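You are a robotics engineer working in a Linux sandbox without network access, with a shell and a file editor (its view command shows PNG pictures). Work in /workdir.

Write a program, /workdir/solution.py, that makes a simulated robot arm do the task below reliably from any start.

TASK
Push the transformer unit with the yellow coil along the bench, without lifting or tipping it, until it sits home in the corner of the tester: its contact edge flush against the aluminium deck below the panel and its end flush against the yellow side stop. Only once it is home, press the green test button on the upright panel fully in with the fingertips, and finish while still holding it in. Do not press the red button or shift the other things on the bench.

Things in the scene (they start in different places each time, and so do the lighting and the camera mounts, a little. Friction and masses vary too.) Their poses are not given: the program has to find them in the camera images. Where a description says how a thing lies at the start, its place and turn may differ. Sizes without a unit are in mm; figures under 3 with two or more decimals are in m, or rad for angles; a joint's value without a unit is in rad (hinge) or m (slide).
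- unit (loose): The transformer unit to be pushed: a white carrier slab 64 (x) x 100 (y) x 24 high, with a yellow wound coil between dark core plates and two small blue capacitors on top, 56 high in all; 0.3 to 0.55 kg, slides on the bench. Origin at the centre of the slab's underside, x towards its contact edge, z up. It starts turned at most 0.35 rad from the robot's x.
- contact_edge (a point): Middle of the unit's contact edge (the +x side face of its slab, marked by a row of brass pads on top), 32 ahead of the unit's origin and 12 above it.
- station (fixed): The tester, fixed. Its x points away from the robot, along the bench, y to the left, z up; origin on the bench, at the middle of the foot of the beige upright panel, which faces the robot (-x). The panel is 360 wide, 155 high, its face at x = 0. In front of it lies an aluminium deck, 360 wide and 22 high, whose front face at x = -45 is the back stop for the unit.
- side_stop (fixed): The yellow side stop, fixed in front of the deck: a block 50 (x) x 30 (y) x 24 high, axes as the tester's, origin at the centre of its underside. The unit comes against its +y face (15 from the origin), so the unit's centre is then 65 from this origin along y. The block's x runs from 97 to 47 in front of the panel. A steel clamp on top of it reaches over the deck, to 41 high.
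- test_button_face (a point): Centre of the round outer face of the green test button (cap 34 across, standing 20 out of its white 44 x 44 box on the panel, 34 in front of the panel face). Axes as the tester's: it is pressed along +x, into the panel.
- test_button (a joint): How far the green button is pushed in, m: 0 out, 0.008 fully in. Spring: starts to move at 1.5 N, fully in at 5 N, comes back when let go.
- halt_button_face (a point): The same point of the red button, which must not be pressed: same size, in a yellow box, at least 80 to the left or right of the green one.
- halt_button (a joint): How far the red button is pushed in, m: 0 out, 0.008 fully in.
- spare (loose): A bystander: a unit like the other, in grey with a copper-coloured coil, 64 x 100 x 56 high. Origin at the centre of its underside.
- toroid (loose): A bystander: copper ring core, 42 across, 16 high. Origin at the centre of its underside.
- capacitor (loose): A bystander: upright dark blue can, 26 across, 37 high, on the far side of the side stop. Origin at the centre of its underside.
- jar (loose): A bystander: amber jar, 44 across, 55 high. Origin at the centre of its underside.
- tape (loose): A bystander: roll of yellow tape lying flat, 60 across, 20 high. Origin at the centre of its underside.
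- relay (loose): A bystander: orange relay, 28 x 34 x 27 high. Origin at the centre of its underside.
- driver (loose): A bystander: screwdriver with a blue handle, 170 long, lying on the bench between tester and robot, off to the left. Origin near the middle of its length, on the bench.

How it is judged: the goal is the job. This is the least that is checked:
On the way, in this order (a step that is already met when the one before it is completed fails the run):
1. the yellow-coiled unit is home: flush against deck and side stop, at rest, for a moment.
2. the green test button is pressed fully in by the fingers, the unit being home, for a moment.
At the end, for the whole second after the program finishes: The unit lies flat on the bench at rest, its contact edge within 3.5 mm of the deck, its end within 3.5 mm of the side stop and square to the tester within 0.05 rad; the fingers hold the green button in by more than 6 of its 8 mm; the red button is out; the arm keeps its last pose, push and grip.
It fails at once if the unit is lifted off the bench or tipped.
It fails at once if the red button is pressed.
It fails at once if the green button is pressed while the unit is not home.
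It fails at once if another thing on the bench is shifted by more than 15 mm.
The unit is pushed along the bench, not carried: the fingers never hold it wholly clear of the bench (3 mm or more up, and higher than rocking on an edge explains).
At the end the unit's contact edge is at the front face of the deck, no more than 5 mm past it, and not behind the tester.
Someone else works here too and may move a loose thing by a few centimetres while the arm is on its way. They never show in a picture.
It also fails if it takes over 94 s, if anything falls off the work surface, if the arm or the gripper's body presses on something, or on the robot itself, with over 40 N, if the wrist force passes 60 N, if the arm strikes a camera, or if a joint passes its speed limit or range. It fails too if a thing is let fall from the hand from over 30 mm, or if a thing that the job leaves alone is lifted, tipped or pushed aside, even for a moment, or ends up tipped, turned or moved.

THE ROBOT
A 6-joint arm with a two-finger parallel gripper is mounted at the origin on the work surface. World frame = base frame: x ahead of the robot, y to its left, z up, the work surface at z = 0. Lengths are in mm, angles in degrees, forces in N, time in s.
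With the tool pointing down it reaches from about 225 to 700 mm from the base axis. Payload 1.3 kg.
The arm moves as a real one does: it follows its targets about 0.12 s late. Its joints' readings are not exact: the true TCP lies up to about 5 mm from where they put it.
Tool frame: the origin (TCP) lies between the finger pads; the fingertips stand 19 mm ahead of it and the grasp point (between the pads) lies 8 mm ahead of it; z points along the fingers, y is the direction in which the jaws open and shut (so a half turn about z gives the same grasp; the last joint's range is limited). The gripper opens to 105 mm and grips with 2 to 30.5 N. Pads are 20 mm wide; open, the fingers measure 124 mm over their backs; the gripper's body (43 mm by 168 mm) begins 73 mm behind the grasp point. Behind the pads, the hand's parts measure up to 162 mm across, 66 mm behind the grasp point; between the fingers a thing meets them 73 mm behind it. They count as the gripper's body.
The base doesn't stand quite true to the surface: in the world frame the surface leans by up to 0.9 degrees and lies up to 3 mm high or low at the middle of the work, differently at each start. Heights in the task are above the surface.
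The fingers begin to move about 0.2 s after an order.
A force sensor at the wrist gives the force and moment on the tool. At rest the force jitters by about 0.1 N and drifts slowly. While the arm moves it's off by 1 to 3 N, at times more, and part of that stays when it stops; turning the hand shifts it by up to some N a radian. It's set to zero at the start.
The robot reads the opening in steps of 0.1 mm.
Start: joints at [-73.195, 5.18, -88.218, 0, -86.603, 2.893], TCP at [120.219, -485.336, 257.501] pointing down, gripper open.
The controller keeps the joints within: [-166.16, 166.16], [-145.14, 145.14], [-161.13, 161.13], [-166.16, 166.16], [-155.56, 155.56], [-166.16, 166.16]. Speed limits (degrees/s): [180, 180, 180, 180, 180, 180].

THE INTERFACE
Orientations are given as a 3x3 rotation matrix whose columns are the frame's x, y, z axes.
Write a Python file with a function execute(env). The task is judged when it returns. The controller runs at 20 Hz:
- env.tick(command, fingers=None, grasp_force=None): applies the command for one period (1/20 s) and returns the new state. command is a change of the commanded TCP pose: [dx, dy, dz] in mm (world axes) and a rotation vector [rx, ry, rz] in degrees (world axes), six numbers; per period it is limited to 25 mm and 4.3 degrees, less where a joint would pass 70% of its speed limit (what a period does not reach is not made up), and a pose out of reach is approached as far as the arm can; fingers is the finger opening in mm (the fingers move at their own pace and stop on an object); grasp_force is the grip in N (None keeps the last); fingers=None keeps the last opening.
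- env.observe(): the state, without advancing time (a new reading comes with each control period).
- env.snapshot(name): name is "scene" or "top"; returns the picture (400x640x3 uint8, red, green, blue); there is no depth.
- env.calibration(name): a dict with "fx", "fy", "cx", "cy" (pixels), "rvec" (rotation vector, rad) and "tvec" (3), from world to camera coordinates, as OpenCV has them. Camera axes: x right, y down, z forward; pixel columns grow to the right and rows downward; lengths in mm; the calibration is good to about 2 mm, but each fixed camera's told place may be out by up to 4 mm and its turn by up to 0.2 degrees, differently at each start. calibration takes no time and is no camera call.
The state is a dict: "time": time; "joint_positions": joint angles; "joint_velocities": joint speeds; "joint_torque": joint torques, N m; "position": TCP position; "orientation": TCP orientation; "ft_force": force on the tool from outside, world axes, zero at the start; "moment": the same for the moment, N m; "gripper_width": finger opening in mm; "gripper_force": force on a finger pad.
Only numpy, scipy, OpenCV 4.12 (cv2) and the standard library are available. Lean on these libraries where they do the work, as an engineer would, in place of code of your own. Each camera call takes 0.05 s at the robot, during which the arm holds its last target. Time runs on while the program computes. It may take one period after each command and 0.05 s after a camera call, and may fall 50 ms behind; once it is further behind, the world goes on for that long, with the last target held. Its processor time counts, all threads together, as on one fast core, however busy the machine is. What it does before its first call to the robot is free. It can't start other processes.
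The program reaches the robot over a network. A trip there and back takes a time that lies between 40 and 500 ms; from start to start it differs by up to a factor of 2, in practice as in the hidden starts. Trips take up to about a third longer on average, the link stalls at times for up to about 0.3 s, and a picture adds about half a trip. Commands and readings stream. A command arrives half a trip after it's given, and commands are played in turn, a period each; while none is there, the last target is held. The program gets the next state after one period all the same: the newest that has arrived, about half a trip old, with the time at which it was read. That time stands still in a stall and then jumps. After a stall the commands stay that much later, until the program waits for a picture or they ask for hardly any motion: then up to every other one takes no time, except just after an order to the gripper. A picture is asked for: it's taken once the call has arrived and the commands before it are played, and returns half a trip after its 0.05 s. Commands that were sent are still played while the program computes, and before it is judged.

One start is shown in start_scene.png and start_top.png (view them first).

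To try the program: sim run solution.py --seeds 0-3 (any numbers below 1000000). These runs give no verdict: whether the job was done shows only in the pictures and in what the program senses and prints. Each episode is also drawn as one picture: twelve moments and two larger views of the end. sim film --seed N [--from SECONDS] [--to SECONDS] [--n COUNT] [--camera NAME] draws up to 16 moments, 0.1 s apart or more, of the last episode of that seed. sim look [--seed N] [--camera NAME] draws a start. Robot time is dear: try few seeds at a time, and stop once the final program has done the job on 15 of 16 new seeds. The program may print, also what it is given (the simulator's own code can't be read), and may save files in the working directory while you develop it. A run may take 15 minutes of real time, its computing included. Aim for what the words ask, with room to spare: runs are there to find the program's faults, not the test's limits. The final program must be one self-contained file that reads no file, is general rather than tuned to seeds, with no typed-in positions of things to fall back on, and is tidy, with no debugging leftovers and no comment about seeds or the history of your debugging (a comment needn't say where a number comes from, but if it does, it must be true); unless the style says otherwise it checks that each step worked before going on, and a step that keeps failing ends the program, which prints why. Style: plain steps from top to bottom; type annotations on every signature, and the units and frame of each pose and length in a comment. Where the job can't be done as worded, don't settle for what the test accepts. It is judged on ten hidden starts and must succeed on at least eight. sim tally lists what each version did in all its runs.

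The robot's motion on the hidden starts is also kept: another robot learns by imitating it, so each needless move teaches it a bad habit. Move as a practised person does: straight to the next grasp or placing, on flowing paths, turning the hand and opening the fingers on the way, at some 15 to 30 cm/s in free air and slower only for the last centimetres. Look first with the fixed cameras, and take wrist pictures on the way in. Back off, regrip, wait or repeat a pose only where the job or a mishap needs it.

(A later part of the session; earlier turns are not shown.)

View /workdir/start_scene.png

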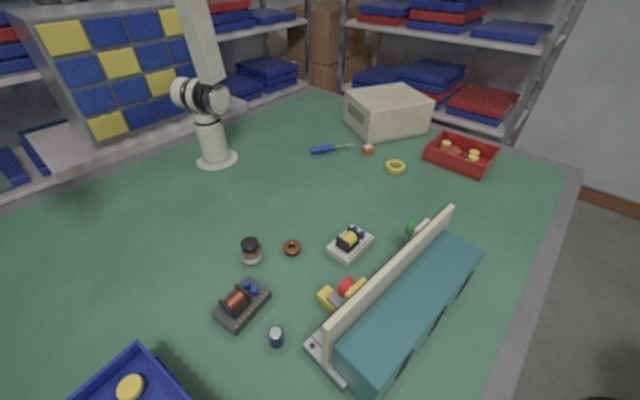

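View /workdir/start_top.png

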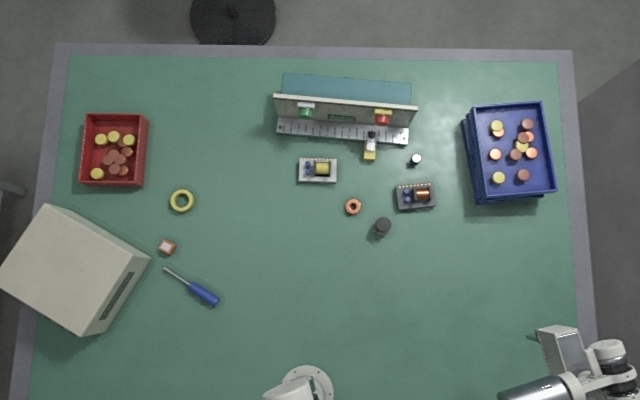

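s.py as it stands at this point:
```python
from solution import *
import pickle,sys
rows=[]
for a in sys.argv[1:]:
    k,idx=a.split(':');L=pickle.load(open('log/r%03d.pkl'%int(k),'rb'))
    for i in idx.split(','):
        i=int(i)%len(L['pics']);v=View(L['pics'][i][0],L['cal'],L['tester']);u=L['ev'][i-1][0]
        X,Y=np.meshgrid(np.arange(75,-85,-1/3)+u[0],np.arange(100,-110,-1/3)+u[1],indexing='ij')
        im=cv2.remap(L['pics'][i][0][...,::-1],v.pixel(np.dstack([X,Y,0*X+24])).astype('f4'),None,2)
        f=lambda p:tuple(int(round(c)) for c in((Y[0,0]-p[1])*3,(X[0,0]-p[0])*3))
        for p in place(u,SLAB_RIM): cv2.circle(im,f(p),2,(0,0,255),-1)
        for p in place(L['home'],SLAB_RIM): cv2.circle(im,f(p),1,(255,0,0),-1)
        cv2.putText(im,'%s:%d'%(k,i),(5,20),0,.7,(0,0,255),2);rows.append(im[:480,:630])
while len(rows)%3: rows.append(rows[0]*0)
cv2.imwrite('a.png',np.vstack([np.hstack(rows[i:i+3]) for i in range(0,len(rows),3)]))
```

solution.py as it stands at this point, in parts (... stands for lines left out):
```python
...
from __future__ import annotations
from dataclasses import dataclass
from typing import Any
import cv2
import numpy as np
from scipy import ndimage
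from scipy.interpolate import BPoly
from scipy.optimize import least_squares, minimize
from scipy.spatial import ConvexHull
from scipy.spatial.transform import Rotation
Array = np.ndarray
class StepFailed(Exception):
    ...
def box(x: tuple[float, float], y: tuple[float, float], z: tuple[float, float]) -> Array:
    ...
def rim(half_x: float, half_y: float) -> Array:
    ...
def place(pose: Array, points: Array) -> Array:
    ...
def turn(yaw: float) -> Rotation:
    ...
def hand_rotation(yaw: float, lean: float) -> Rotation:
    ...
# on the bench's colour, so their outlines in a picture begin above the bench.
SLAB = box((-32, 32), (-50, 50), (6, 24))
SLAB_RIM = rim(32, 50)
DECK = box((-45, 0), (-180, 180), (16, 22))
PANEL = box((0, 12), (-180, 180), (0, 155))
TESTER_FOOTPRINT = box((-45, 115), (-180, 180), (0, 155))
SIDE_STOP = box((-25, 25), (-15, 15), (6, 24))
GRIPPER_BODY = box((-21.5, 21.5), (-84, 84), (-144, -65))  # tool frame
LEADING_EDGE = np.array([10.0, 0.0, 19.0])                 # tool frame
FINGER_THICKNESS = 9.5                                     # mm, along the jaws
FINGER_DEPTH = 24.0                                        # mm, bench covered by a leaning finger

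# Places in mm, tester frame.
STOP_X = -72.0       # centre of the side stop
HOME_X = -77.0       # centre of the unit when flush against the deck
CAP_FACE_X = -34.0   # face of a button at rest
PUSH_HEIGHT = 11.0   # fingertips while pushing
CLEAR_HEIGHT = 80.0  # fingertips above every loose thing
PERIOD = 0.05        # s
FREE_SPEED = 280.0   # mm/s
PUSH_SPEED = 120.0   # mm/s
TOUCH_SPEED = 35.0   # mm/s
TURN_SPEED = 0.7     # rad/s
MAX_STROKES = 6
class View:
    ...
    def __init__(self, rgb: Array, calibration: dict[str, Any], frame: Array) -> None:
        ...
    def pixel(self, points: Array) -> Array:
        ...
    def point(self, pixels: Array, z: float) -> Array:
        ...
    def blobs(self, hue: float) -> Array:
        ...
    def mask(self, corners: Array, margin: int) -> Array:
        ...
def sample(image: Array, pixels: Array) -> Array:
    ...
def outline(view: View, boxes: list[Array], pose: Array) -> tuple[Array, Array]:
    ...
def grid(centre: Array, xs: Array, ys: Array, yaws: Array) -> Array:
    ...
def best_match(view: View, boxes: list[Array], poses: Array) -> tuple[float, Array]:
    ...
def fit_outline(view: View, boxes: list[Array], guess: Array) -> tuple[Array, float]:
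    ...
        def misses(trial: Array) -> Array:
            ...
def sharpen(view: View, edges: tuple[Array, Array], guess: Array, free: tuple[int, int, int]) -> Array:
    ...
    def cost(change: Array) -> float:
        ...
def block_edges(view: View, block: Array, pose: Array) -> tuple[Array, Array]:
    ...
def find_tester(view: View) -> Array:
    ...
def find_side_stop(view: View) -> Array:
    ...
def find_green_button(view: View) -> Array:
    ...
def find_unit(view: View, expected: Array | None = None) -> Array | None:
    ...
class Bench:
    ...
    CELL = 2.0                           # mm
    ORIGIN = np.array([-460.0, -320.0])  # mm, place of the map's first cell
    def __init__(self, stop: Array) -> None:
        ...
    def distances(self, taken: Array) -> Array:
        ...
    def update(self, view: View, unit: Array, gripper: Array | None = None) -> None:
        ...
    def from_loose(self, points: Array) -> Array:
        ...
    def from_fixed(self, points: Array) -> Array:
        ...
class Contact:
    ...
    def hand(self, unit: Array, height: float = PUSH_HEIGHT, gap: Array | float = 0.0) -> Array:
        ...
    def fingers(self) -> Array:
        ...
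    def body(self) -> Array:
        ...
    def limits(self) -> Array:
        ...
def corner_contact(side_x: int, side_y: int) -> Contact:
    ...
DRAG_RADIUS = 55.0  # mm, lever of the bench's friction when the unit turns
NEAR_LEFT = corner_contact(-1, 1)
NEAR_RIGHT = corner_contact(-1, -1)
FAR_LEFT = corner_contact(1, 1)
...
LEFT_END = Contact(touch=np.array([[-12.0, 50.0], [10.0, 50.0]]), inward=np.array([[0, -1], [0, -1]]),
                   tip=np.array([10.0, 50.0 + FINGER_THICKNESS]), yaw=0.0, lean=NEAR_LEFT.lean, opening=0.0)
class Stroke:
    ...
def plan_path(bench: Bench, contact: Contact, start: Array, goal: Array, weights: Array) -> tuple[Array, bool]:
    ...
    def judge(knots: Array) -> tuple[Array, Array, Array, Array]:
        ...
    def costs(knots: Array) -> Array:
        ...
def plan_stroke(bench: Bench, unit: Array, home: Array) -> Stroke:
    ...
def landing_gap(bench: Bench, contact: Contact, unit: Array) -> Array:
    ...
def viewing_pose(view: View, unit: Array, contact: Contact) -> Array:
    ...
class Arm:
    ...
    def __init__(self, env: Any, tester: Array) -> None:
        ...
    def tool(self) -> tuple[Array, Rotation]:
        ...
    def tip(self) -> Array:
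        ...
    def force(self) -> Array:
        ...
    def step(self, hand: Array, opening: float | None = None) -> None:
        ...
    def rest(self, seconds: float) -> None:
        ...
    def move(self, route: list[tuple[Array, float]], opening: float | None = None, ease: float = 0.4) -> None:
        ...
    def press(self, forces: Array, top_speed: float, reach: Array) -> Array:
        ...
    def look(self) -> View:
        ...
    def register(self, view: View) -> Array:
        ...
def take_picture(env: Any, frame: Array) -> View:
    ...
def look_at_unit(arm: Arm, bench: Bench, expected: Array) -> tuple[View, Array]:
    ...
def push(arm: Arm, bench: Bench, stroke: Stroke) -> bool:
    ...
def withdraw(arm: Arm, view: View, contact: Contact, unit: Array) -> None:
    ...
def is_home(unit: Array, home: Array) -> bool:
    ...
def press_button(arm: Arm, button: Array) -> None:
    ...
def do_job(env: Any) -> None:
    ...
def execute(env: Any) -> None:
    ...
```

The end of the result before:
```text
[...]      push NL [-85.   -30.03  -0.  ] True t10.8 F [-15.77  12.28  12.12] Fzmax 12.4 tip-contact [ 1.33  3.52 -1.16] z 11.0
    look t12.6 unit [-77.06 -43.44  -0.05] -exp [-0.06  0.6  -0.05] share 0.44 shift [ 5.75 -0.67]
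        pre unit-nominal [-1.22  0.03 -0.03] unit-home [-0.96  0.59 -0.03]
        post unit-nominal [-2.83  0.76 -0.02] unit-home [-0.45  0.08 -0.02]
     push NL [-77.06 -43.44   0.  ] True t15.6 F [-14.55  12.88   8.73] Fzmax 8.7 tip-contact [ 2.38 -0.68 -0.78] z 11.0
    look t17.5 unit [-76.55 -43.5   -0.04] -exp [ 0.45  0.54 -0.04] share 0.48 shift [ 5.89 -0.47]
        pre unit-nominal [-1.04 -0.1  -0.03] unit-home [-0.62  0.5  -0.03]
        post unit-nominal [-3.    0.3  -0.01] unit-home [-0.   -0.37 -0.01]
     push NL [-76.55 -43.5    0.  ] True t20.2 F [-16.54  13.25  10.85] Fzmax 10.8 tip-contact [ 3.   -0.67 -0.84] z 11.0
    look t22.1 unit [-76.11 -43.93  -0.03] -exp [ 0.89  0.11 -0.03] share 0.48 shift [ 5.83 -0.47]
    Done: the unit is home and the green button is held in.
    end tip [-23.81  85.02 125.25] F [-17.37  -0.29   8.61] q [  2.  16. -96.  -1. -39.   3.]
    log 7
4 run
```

```bash
cd /workdir; cat > t9.py <<'E'
from solution import *
import pickle,glob
np.set_printoptions(suppress=True,linewidth=220,precision=2)
obs=[];T=[]
for run,f in enumerate(sorted(glob.glob('log/r*.pkl'))):
    L=pickle.load(open(f,'rb'))
    for pic,s in L['pics'][1:5]:
        if s['position'][2]<70: continue
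        v=View(pic,L['cal'],np.zeros(3));p,R=s['position'],s['orientation']
        B=GRIPPER_BODY@R.T+[0,0,p[2]];q,sh=fit_outline(v,[B],np.r_[p[:2],0])
        pts,n=outline(v,[B],q);off=np.arange(-3,3.1,.25);px=v.pixel(place(q,pts));ac=px[:,None]+off[:,None]*n[:,None]
        rise=sample(v.greenness,ac+n[:,None])-sample(v.greenness,ac-n[:,None]);w=np.clip(rise-.6*rise.max(1,keepdims=True),1e-9,None);e=px+(w@off/w.sum(1)-.3)[:,None]*n;ok=rise.max(1)>.07
        loc=(pts-[0,0,p[2]])@R;t=(loc-GRIPPER_BODY[0])/(GRIPPER_BODY[-1]-GRIPPER_BODY[0])
        obs.append((run,v,p,R,t[ok],e[ok],n[ok]));print(run,p.round(),q[:2]-p[:2],q[2].round(3),round(sh,2))
        if len(T)<9 and run>=3:
            c=v.pixel(p+R@[0,0,-100]).astype(int);im=cv2.resize(pic[c[1]-52:c[1]+53,c[0]-52:c[0]+53,::-1],None,fx=6,fy=6,interpolation=2)
            for a in px: cv2.circle(im,tuple(((a-c+52)*6+2.5).round().astype(int)),2,(0,0,255),-1)
            T.append(im)
cv2.imwrite('a.png',np.vstack([np.hstack(T[i:i+3]) for i in(0,3,6)]))
def res(x):
    lo=np.array([x[0],-x[2],x[3]]);hi=np.array([x[1],x[2],x[4]]);o=[]
    for run,v,p,R,t,e,n in obs:
        P=(lo+t*(hi-lo))@R.T+p+np.r_[x[5+2*run:7+2*run],0];o.append(((v.pixel(P)-e)*n).sum(1))
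    return np.r_[np.concatenate(o),x[5:]*.1,(x[0]+x[1])*5]
r=least_squares(res,np.r_[-21.5,21.5,84,-144,-65,np.zeros(2*run+2)],loss='soft_l1',f_scale=.5);print(r.x,np.median(abs(r.fun)))
E
python3 t9.py
```

View /workdir/a.png

```text
0 [391. 229.  96.] [-3.79 10.21] 0.008 0.71
0 [478. -51.  96.] [-2.16  6.31] 0.006 0.75
0 [477. -84.  96.] [-2.12  5.66] 0.003 0.8
1 [389. 192.  95.] [5.06 6.99] 0.019 0.62
1 [510. 118.  94.] [8.72 6.07] -0.006 0.58
1 [507. 120.  95.] [8.83 6.5 ] -0.003 0.62
1 [506. 118.  94.] [8.86 6.68] -0.005 0.57
2 [380. 218.  95.] [4.99 4.36] 0.001 0.73
2 [532.   2.  96.] [8.7  2.49] 0.005 0.71
2 [524. -44.  96.] [7.61 2.02] -0.001 0.7
2 [525. -43.  95.] [8.44 1.79] -0.002 0.71
3 [389. 192.  95.] [5.22 7.31] 0.024 0.6
3 [509. 119.  95.] [9.85 7.71] -0.004 0.54
4 [379. 217.  95.] [4.79 4.2 ] -0.001 0.73
4 [531.   4.  95.] [8.81 2.88] 0.004 0.74
5 [391. 229.  96.] [-3.9  10.29] 0.01 0.72
5 [476. -51.  96.] [-2.35  6.44] 0.007 0.76
6 [492. 212.  95.] [4.77 3.52] 0.039 0.61
6 [558. -74.  96.] [ 5.76 -0.6 ] -0.008 0.73
Traceback (most recent call last):
  File "/workdir/t9.py", line 19, in <module>
    cv2.imwrite('a.png',np.vstack([np.hstack(T[i:i+3]) for i in(0,3,6)]))
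                        ~~~~~~~~~^^^^^^^^^^^^^^^^^^^^^^^^^^^^^^^^^^^^^^^
ValueError: all the input array dimensions except for the concatenation axis must match exactly, but along dimension 1, the array at index 0 has size 1890 and the array at index 2 has size 1260
```

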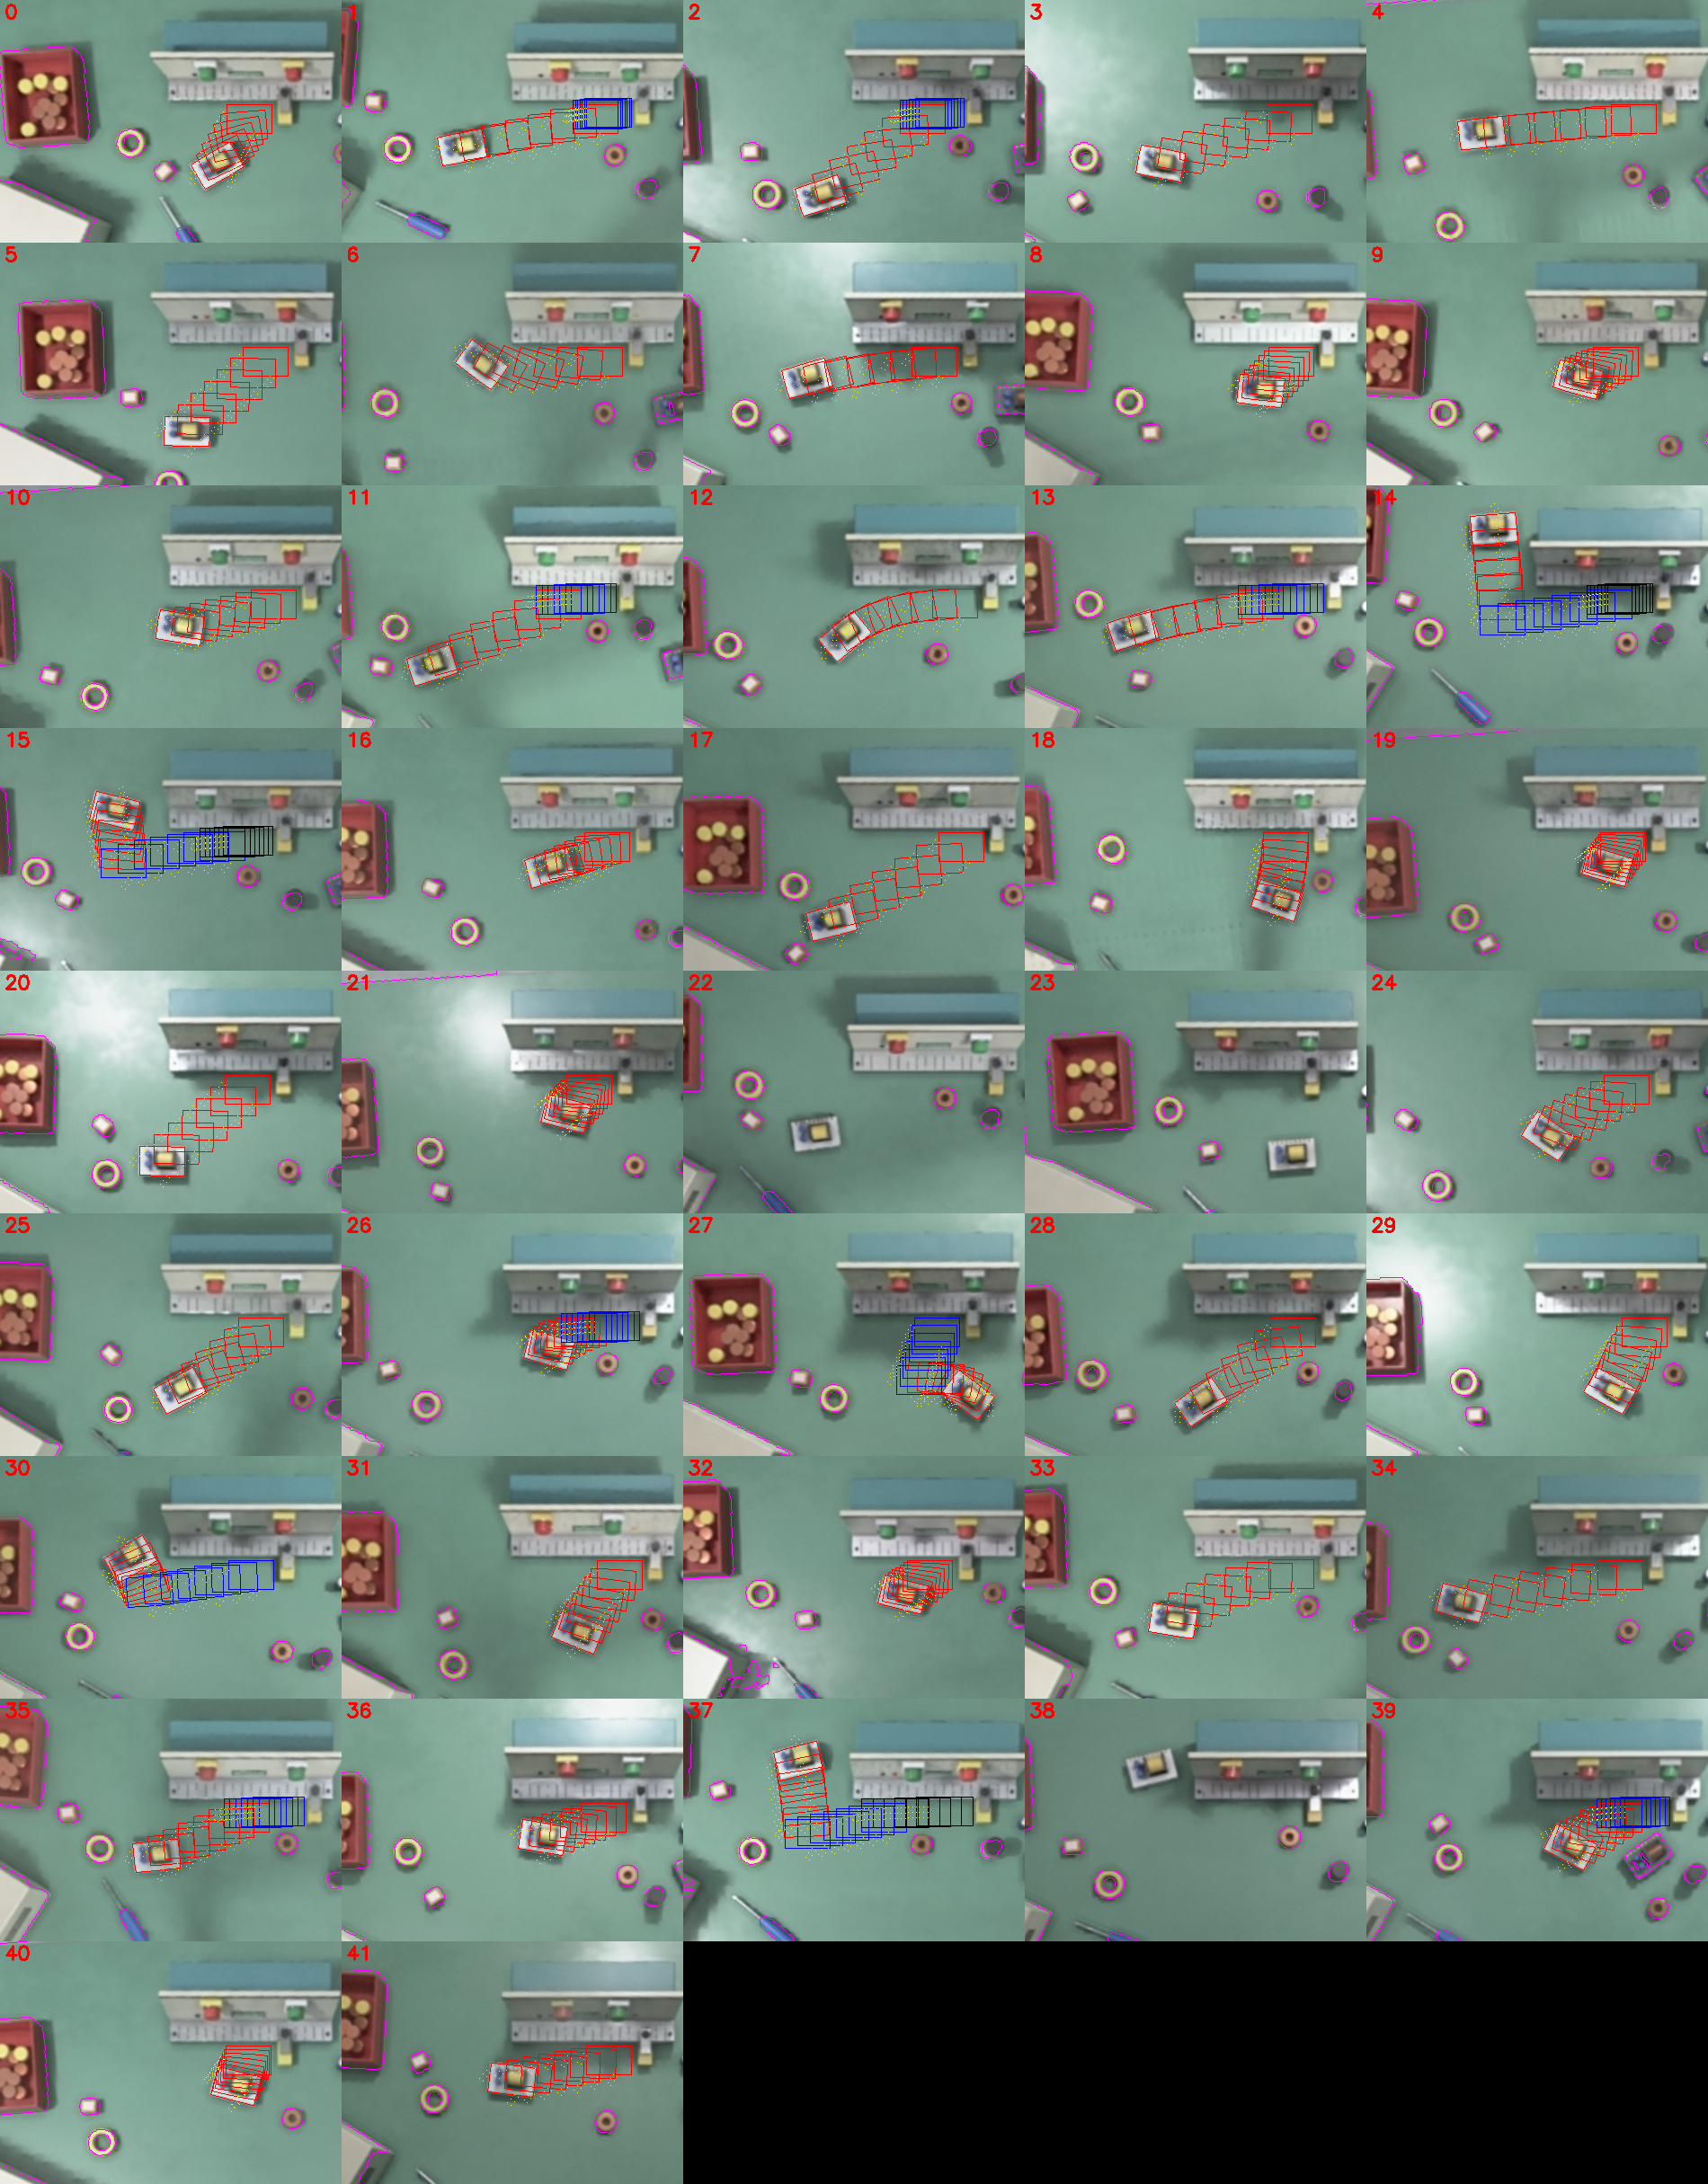

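```bash
cd /workdir; sed -i 's/for i in(0,3,6)/for i in(0,3)/; s/;print(run,p.round().*$//' t9.py; python3 t9.py
```

View /workdir/a.png

```text
[ -20.87   20.92   82.7  -158.63  -84.72    0.05    3.63    8.9    -0.63    8.95   -1.58    9.29    0.49    9.06   -1.69   -0.04    3.81    6.48   -3.41] 0.20842848033865966
```

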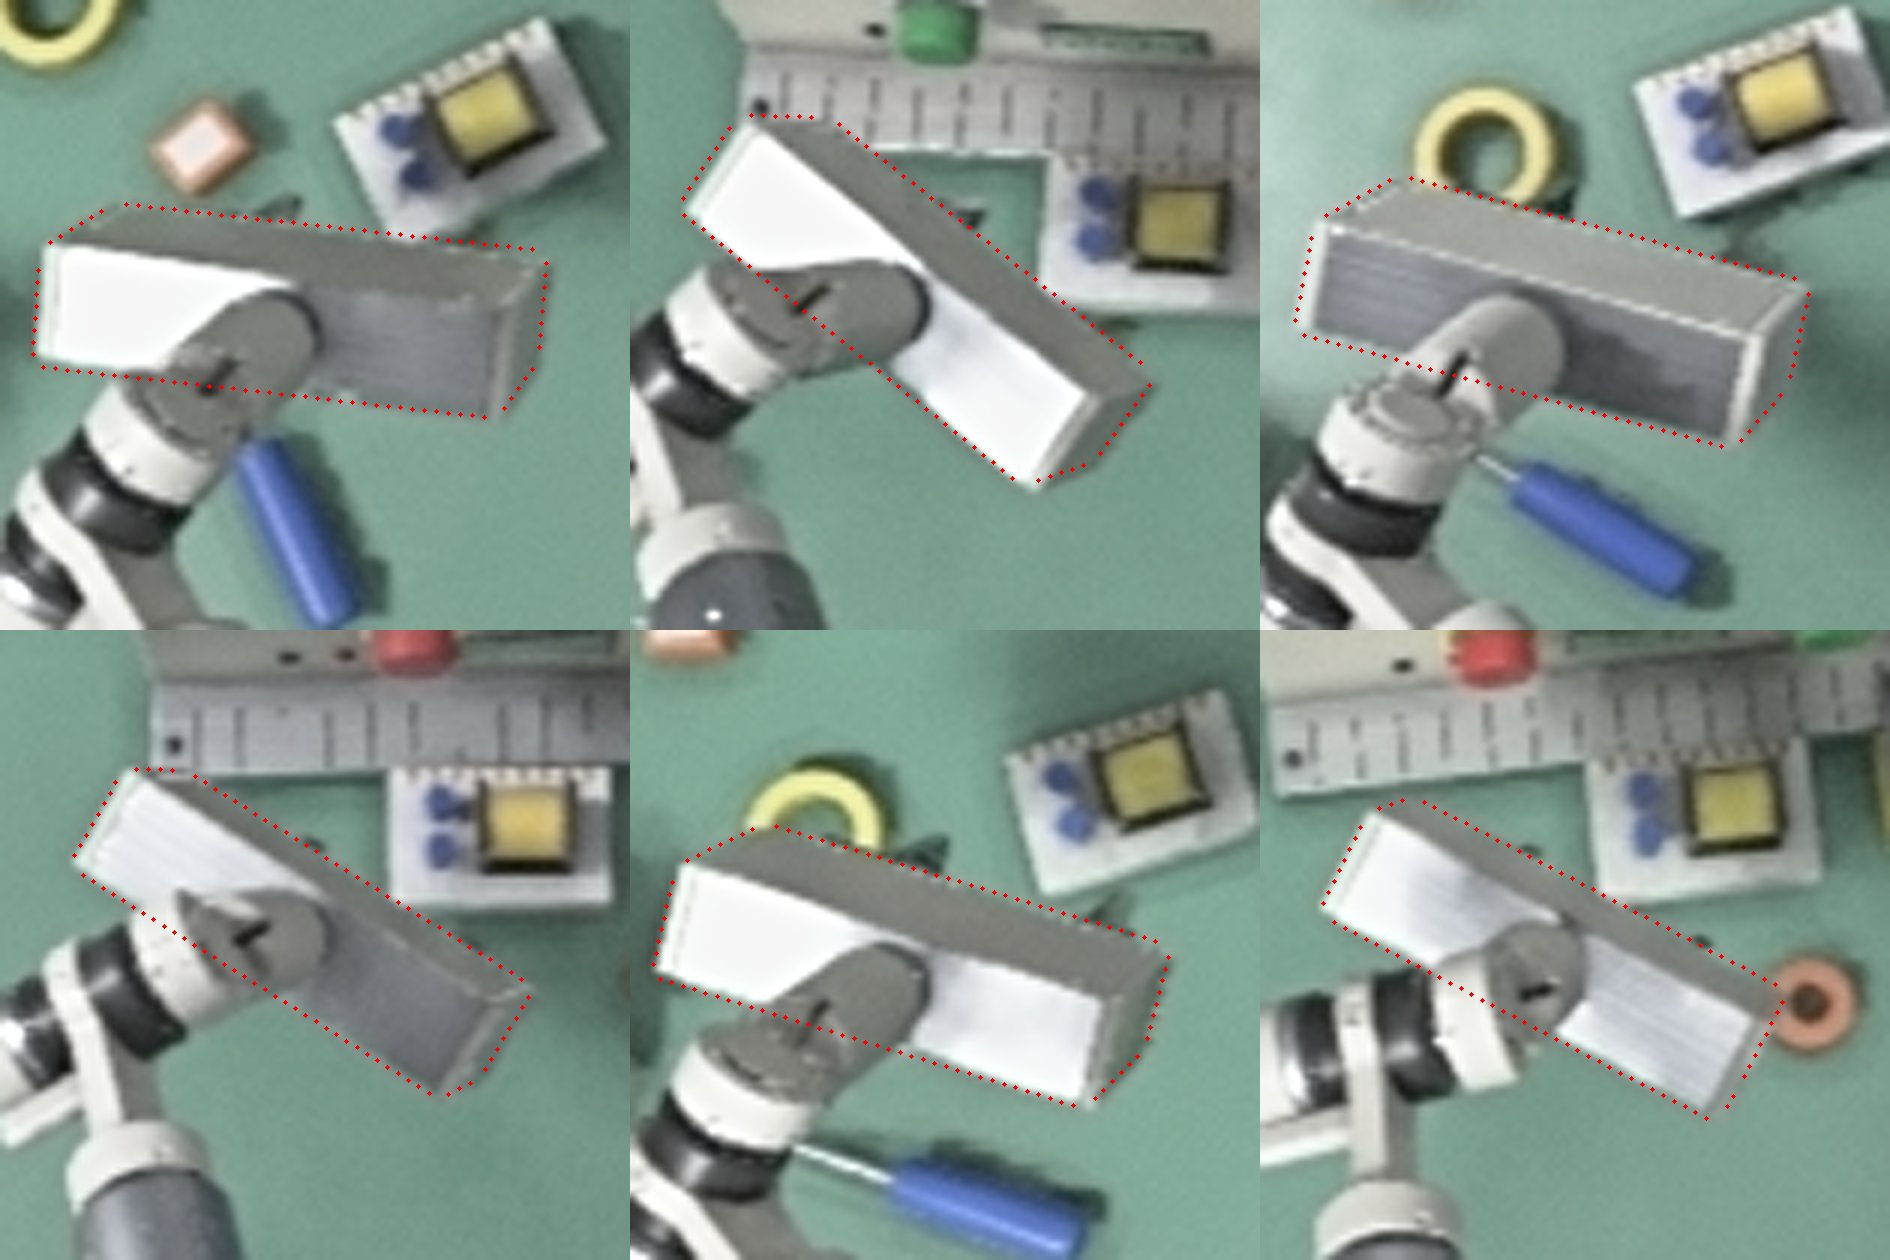

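```bash
cd /workdir; cat > t10.py <<'E'
from solution import *
import pickle
L,pics,ct,cs=pickle.load(open('log/ex.pkl','rb'));T=[]
for j in (1,7,8):
    v=View(pics[j][1],cs,np.zeros(3));s=pics[j][2];p,R=s['position'],s['orientation']
    q,_=fit_outline(v,[GRIPPER_BODY@R.T+[0,0,p[2]]],np.r_[p[:2]+[-7,7],0]);p=np.r_[q[:2],p[2]];w=s['gripper_width']/2
    c=v.pixel(p+R@[0,0,-55]).astype(int);im=cv2.resize(pics[j][1][c[1]-50:c[1]+50,c[0]-45:c[0]+45,::-1],None,fx=7,fy=7,interpolation=2);T.append(im.copy())
    for B in (GRIPPER_BODY,box((-10,10),(w,w+9.5),(-65,19)),box((-10,10),(-w-9.5,-w),(-65,19))):
        for a in v.pixel(B@R.T+p): cv2.circle(im,tuple(((a-c+[45,50])*7+3).round().astype(int)),2,(0,0,255),-1)
    T.append(im)
cv2.imwrite('a.png',np.vstack([np.hstack(T[0::2]),np.hstack(T[1::2])]))
E
python3 t10.py
```

View /workdir/a.png

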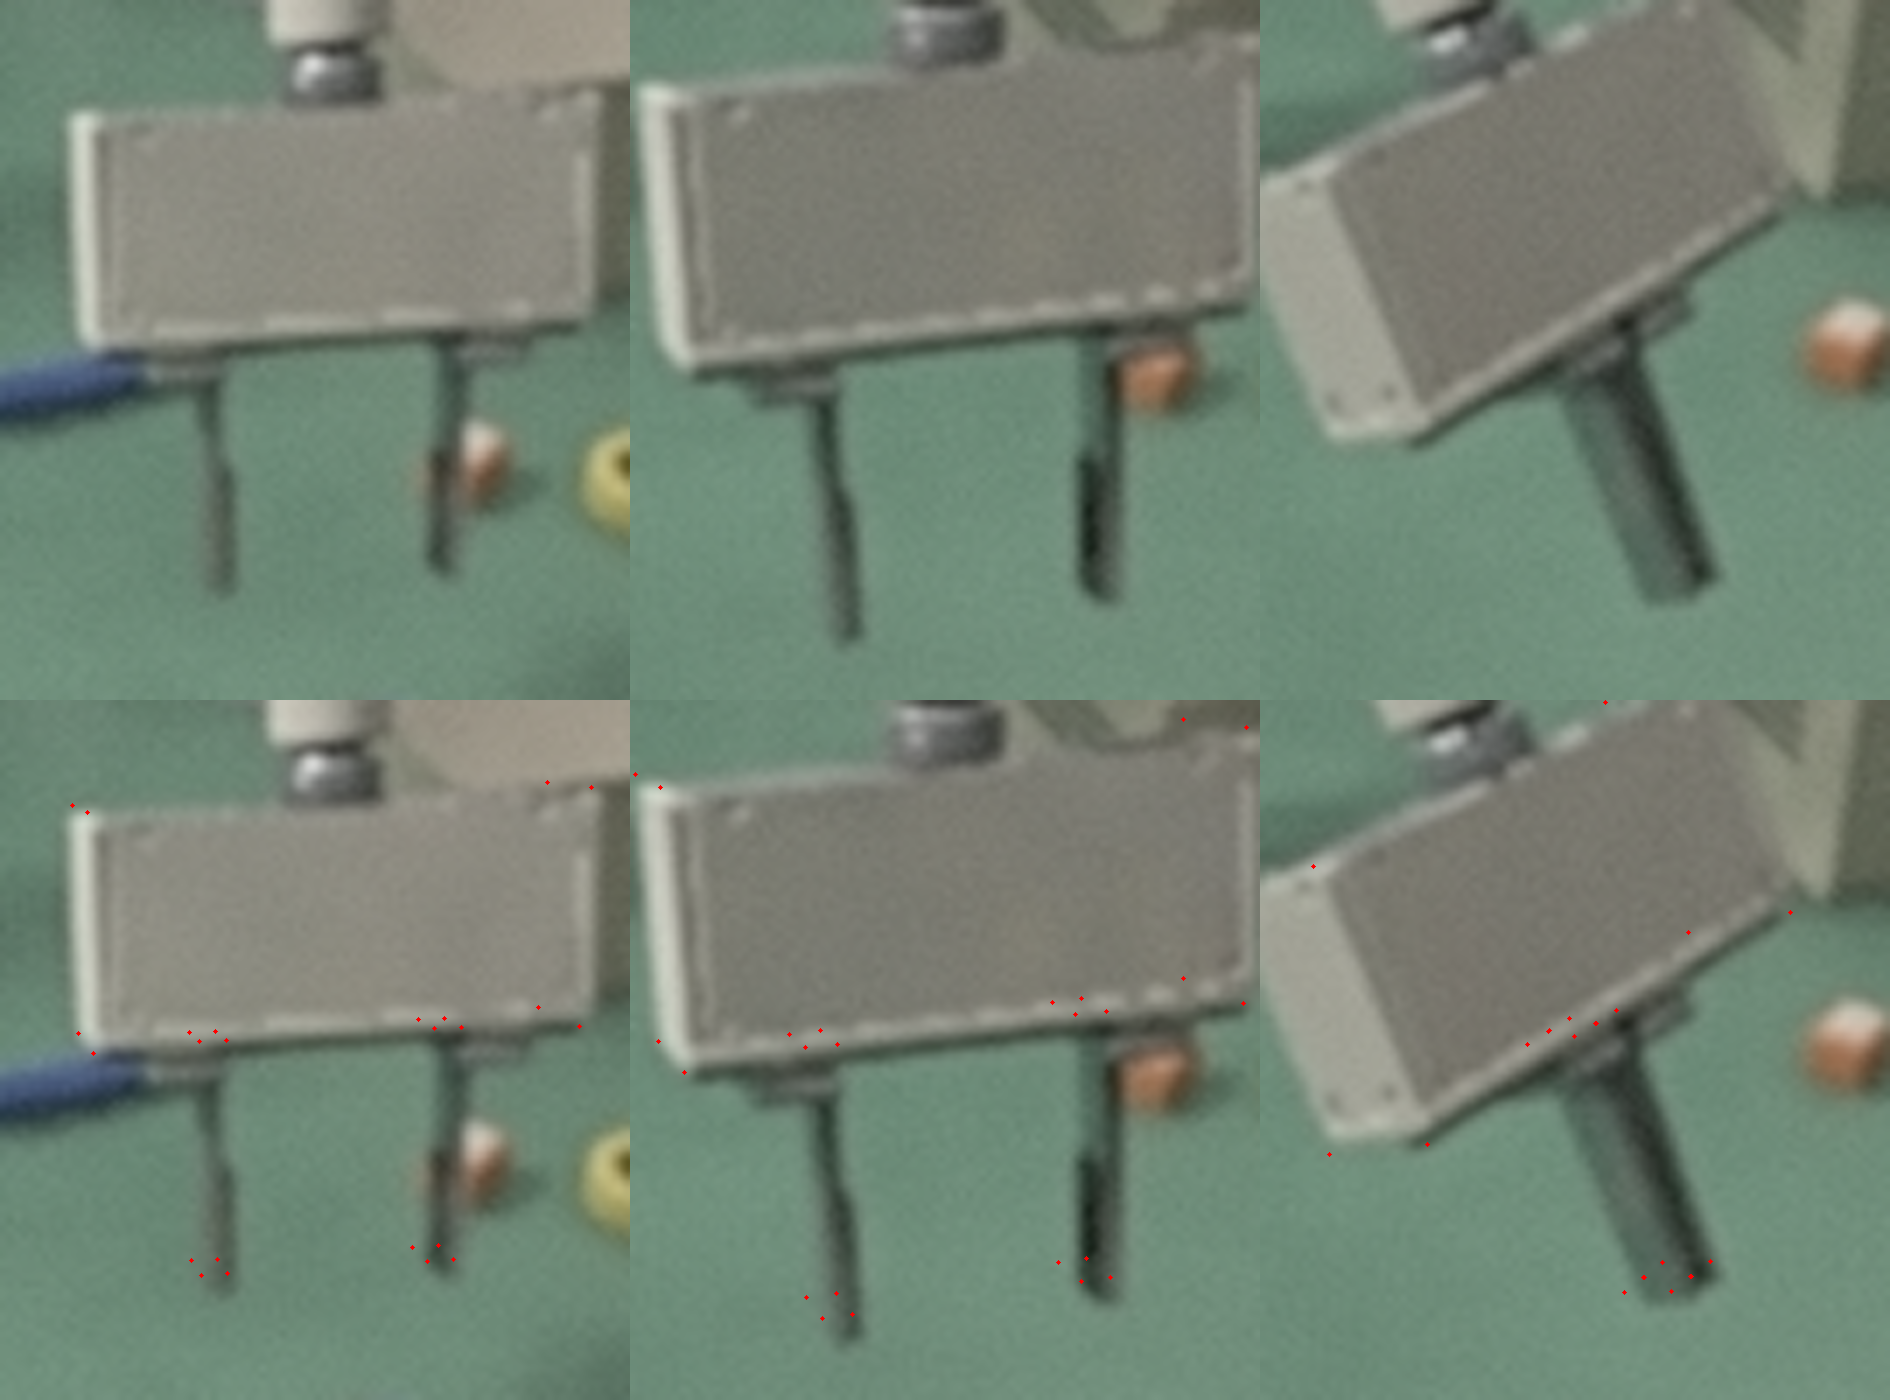

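```bash
cd /workdir; sed -i 's/GRIPPER_BODY = box((-21.5, 21.5), (-84, 84), (-144, -65))/GRIPPER_BODY = box((-21, 21), (-83.5, 83.5), (-148, -73))/' solution.py; python3 s.py 7:1,2,3 7:4,7,10 4:2,3,4
```

View /workdir/a.png

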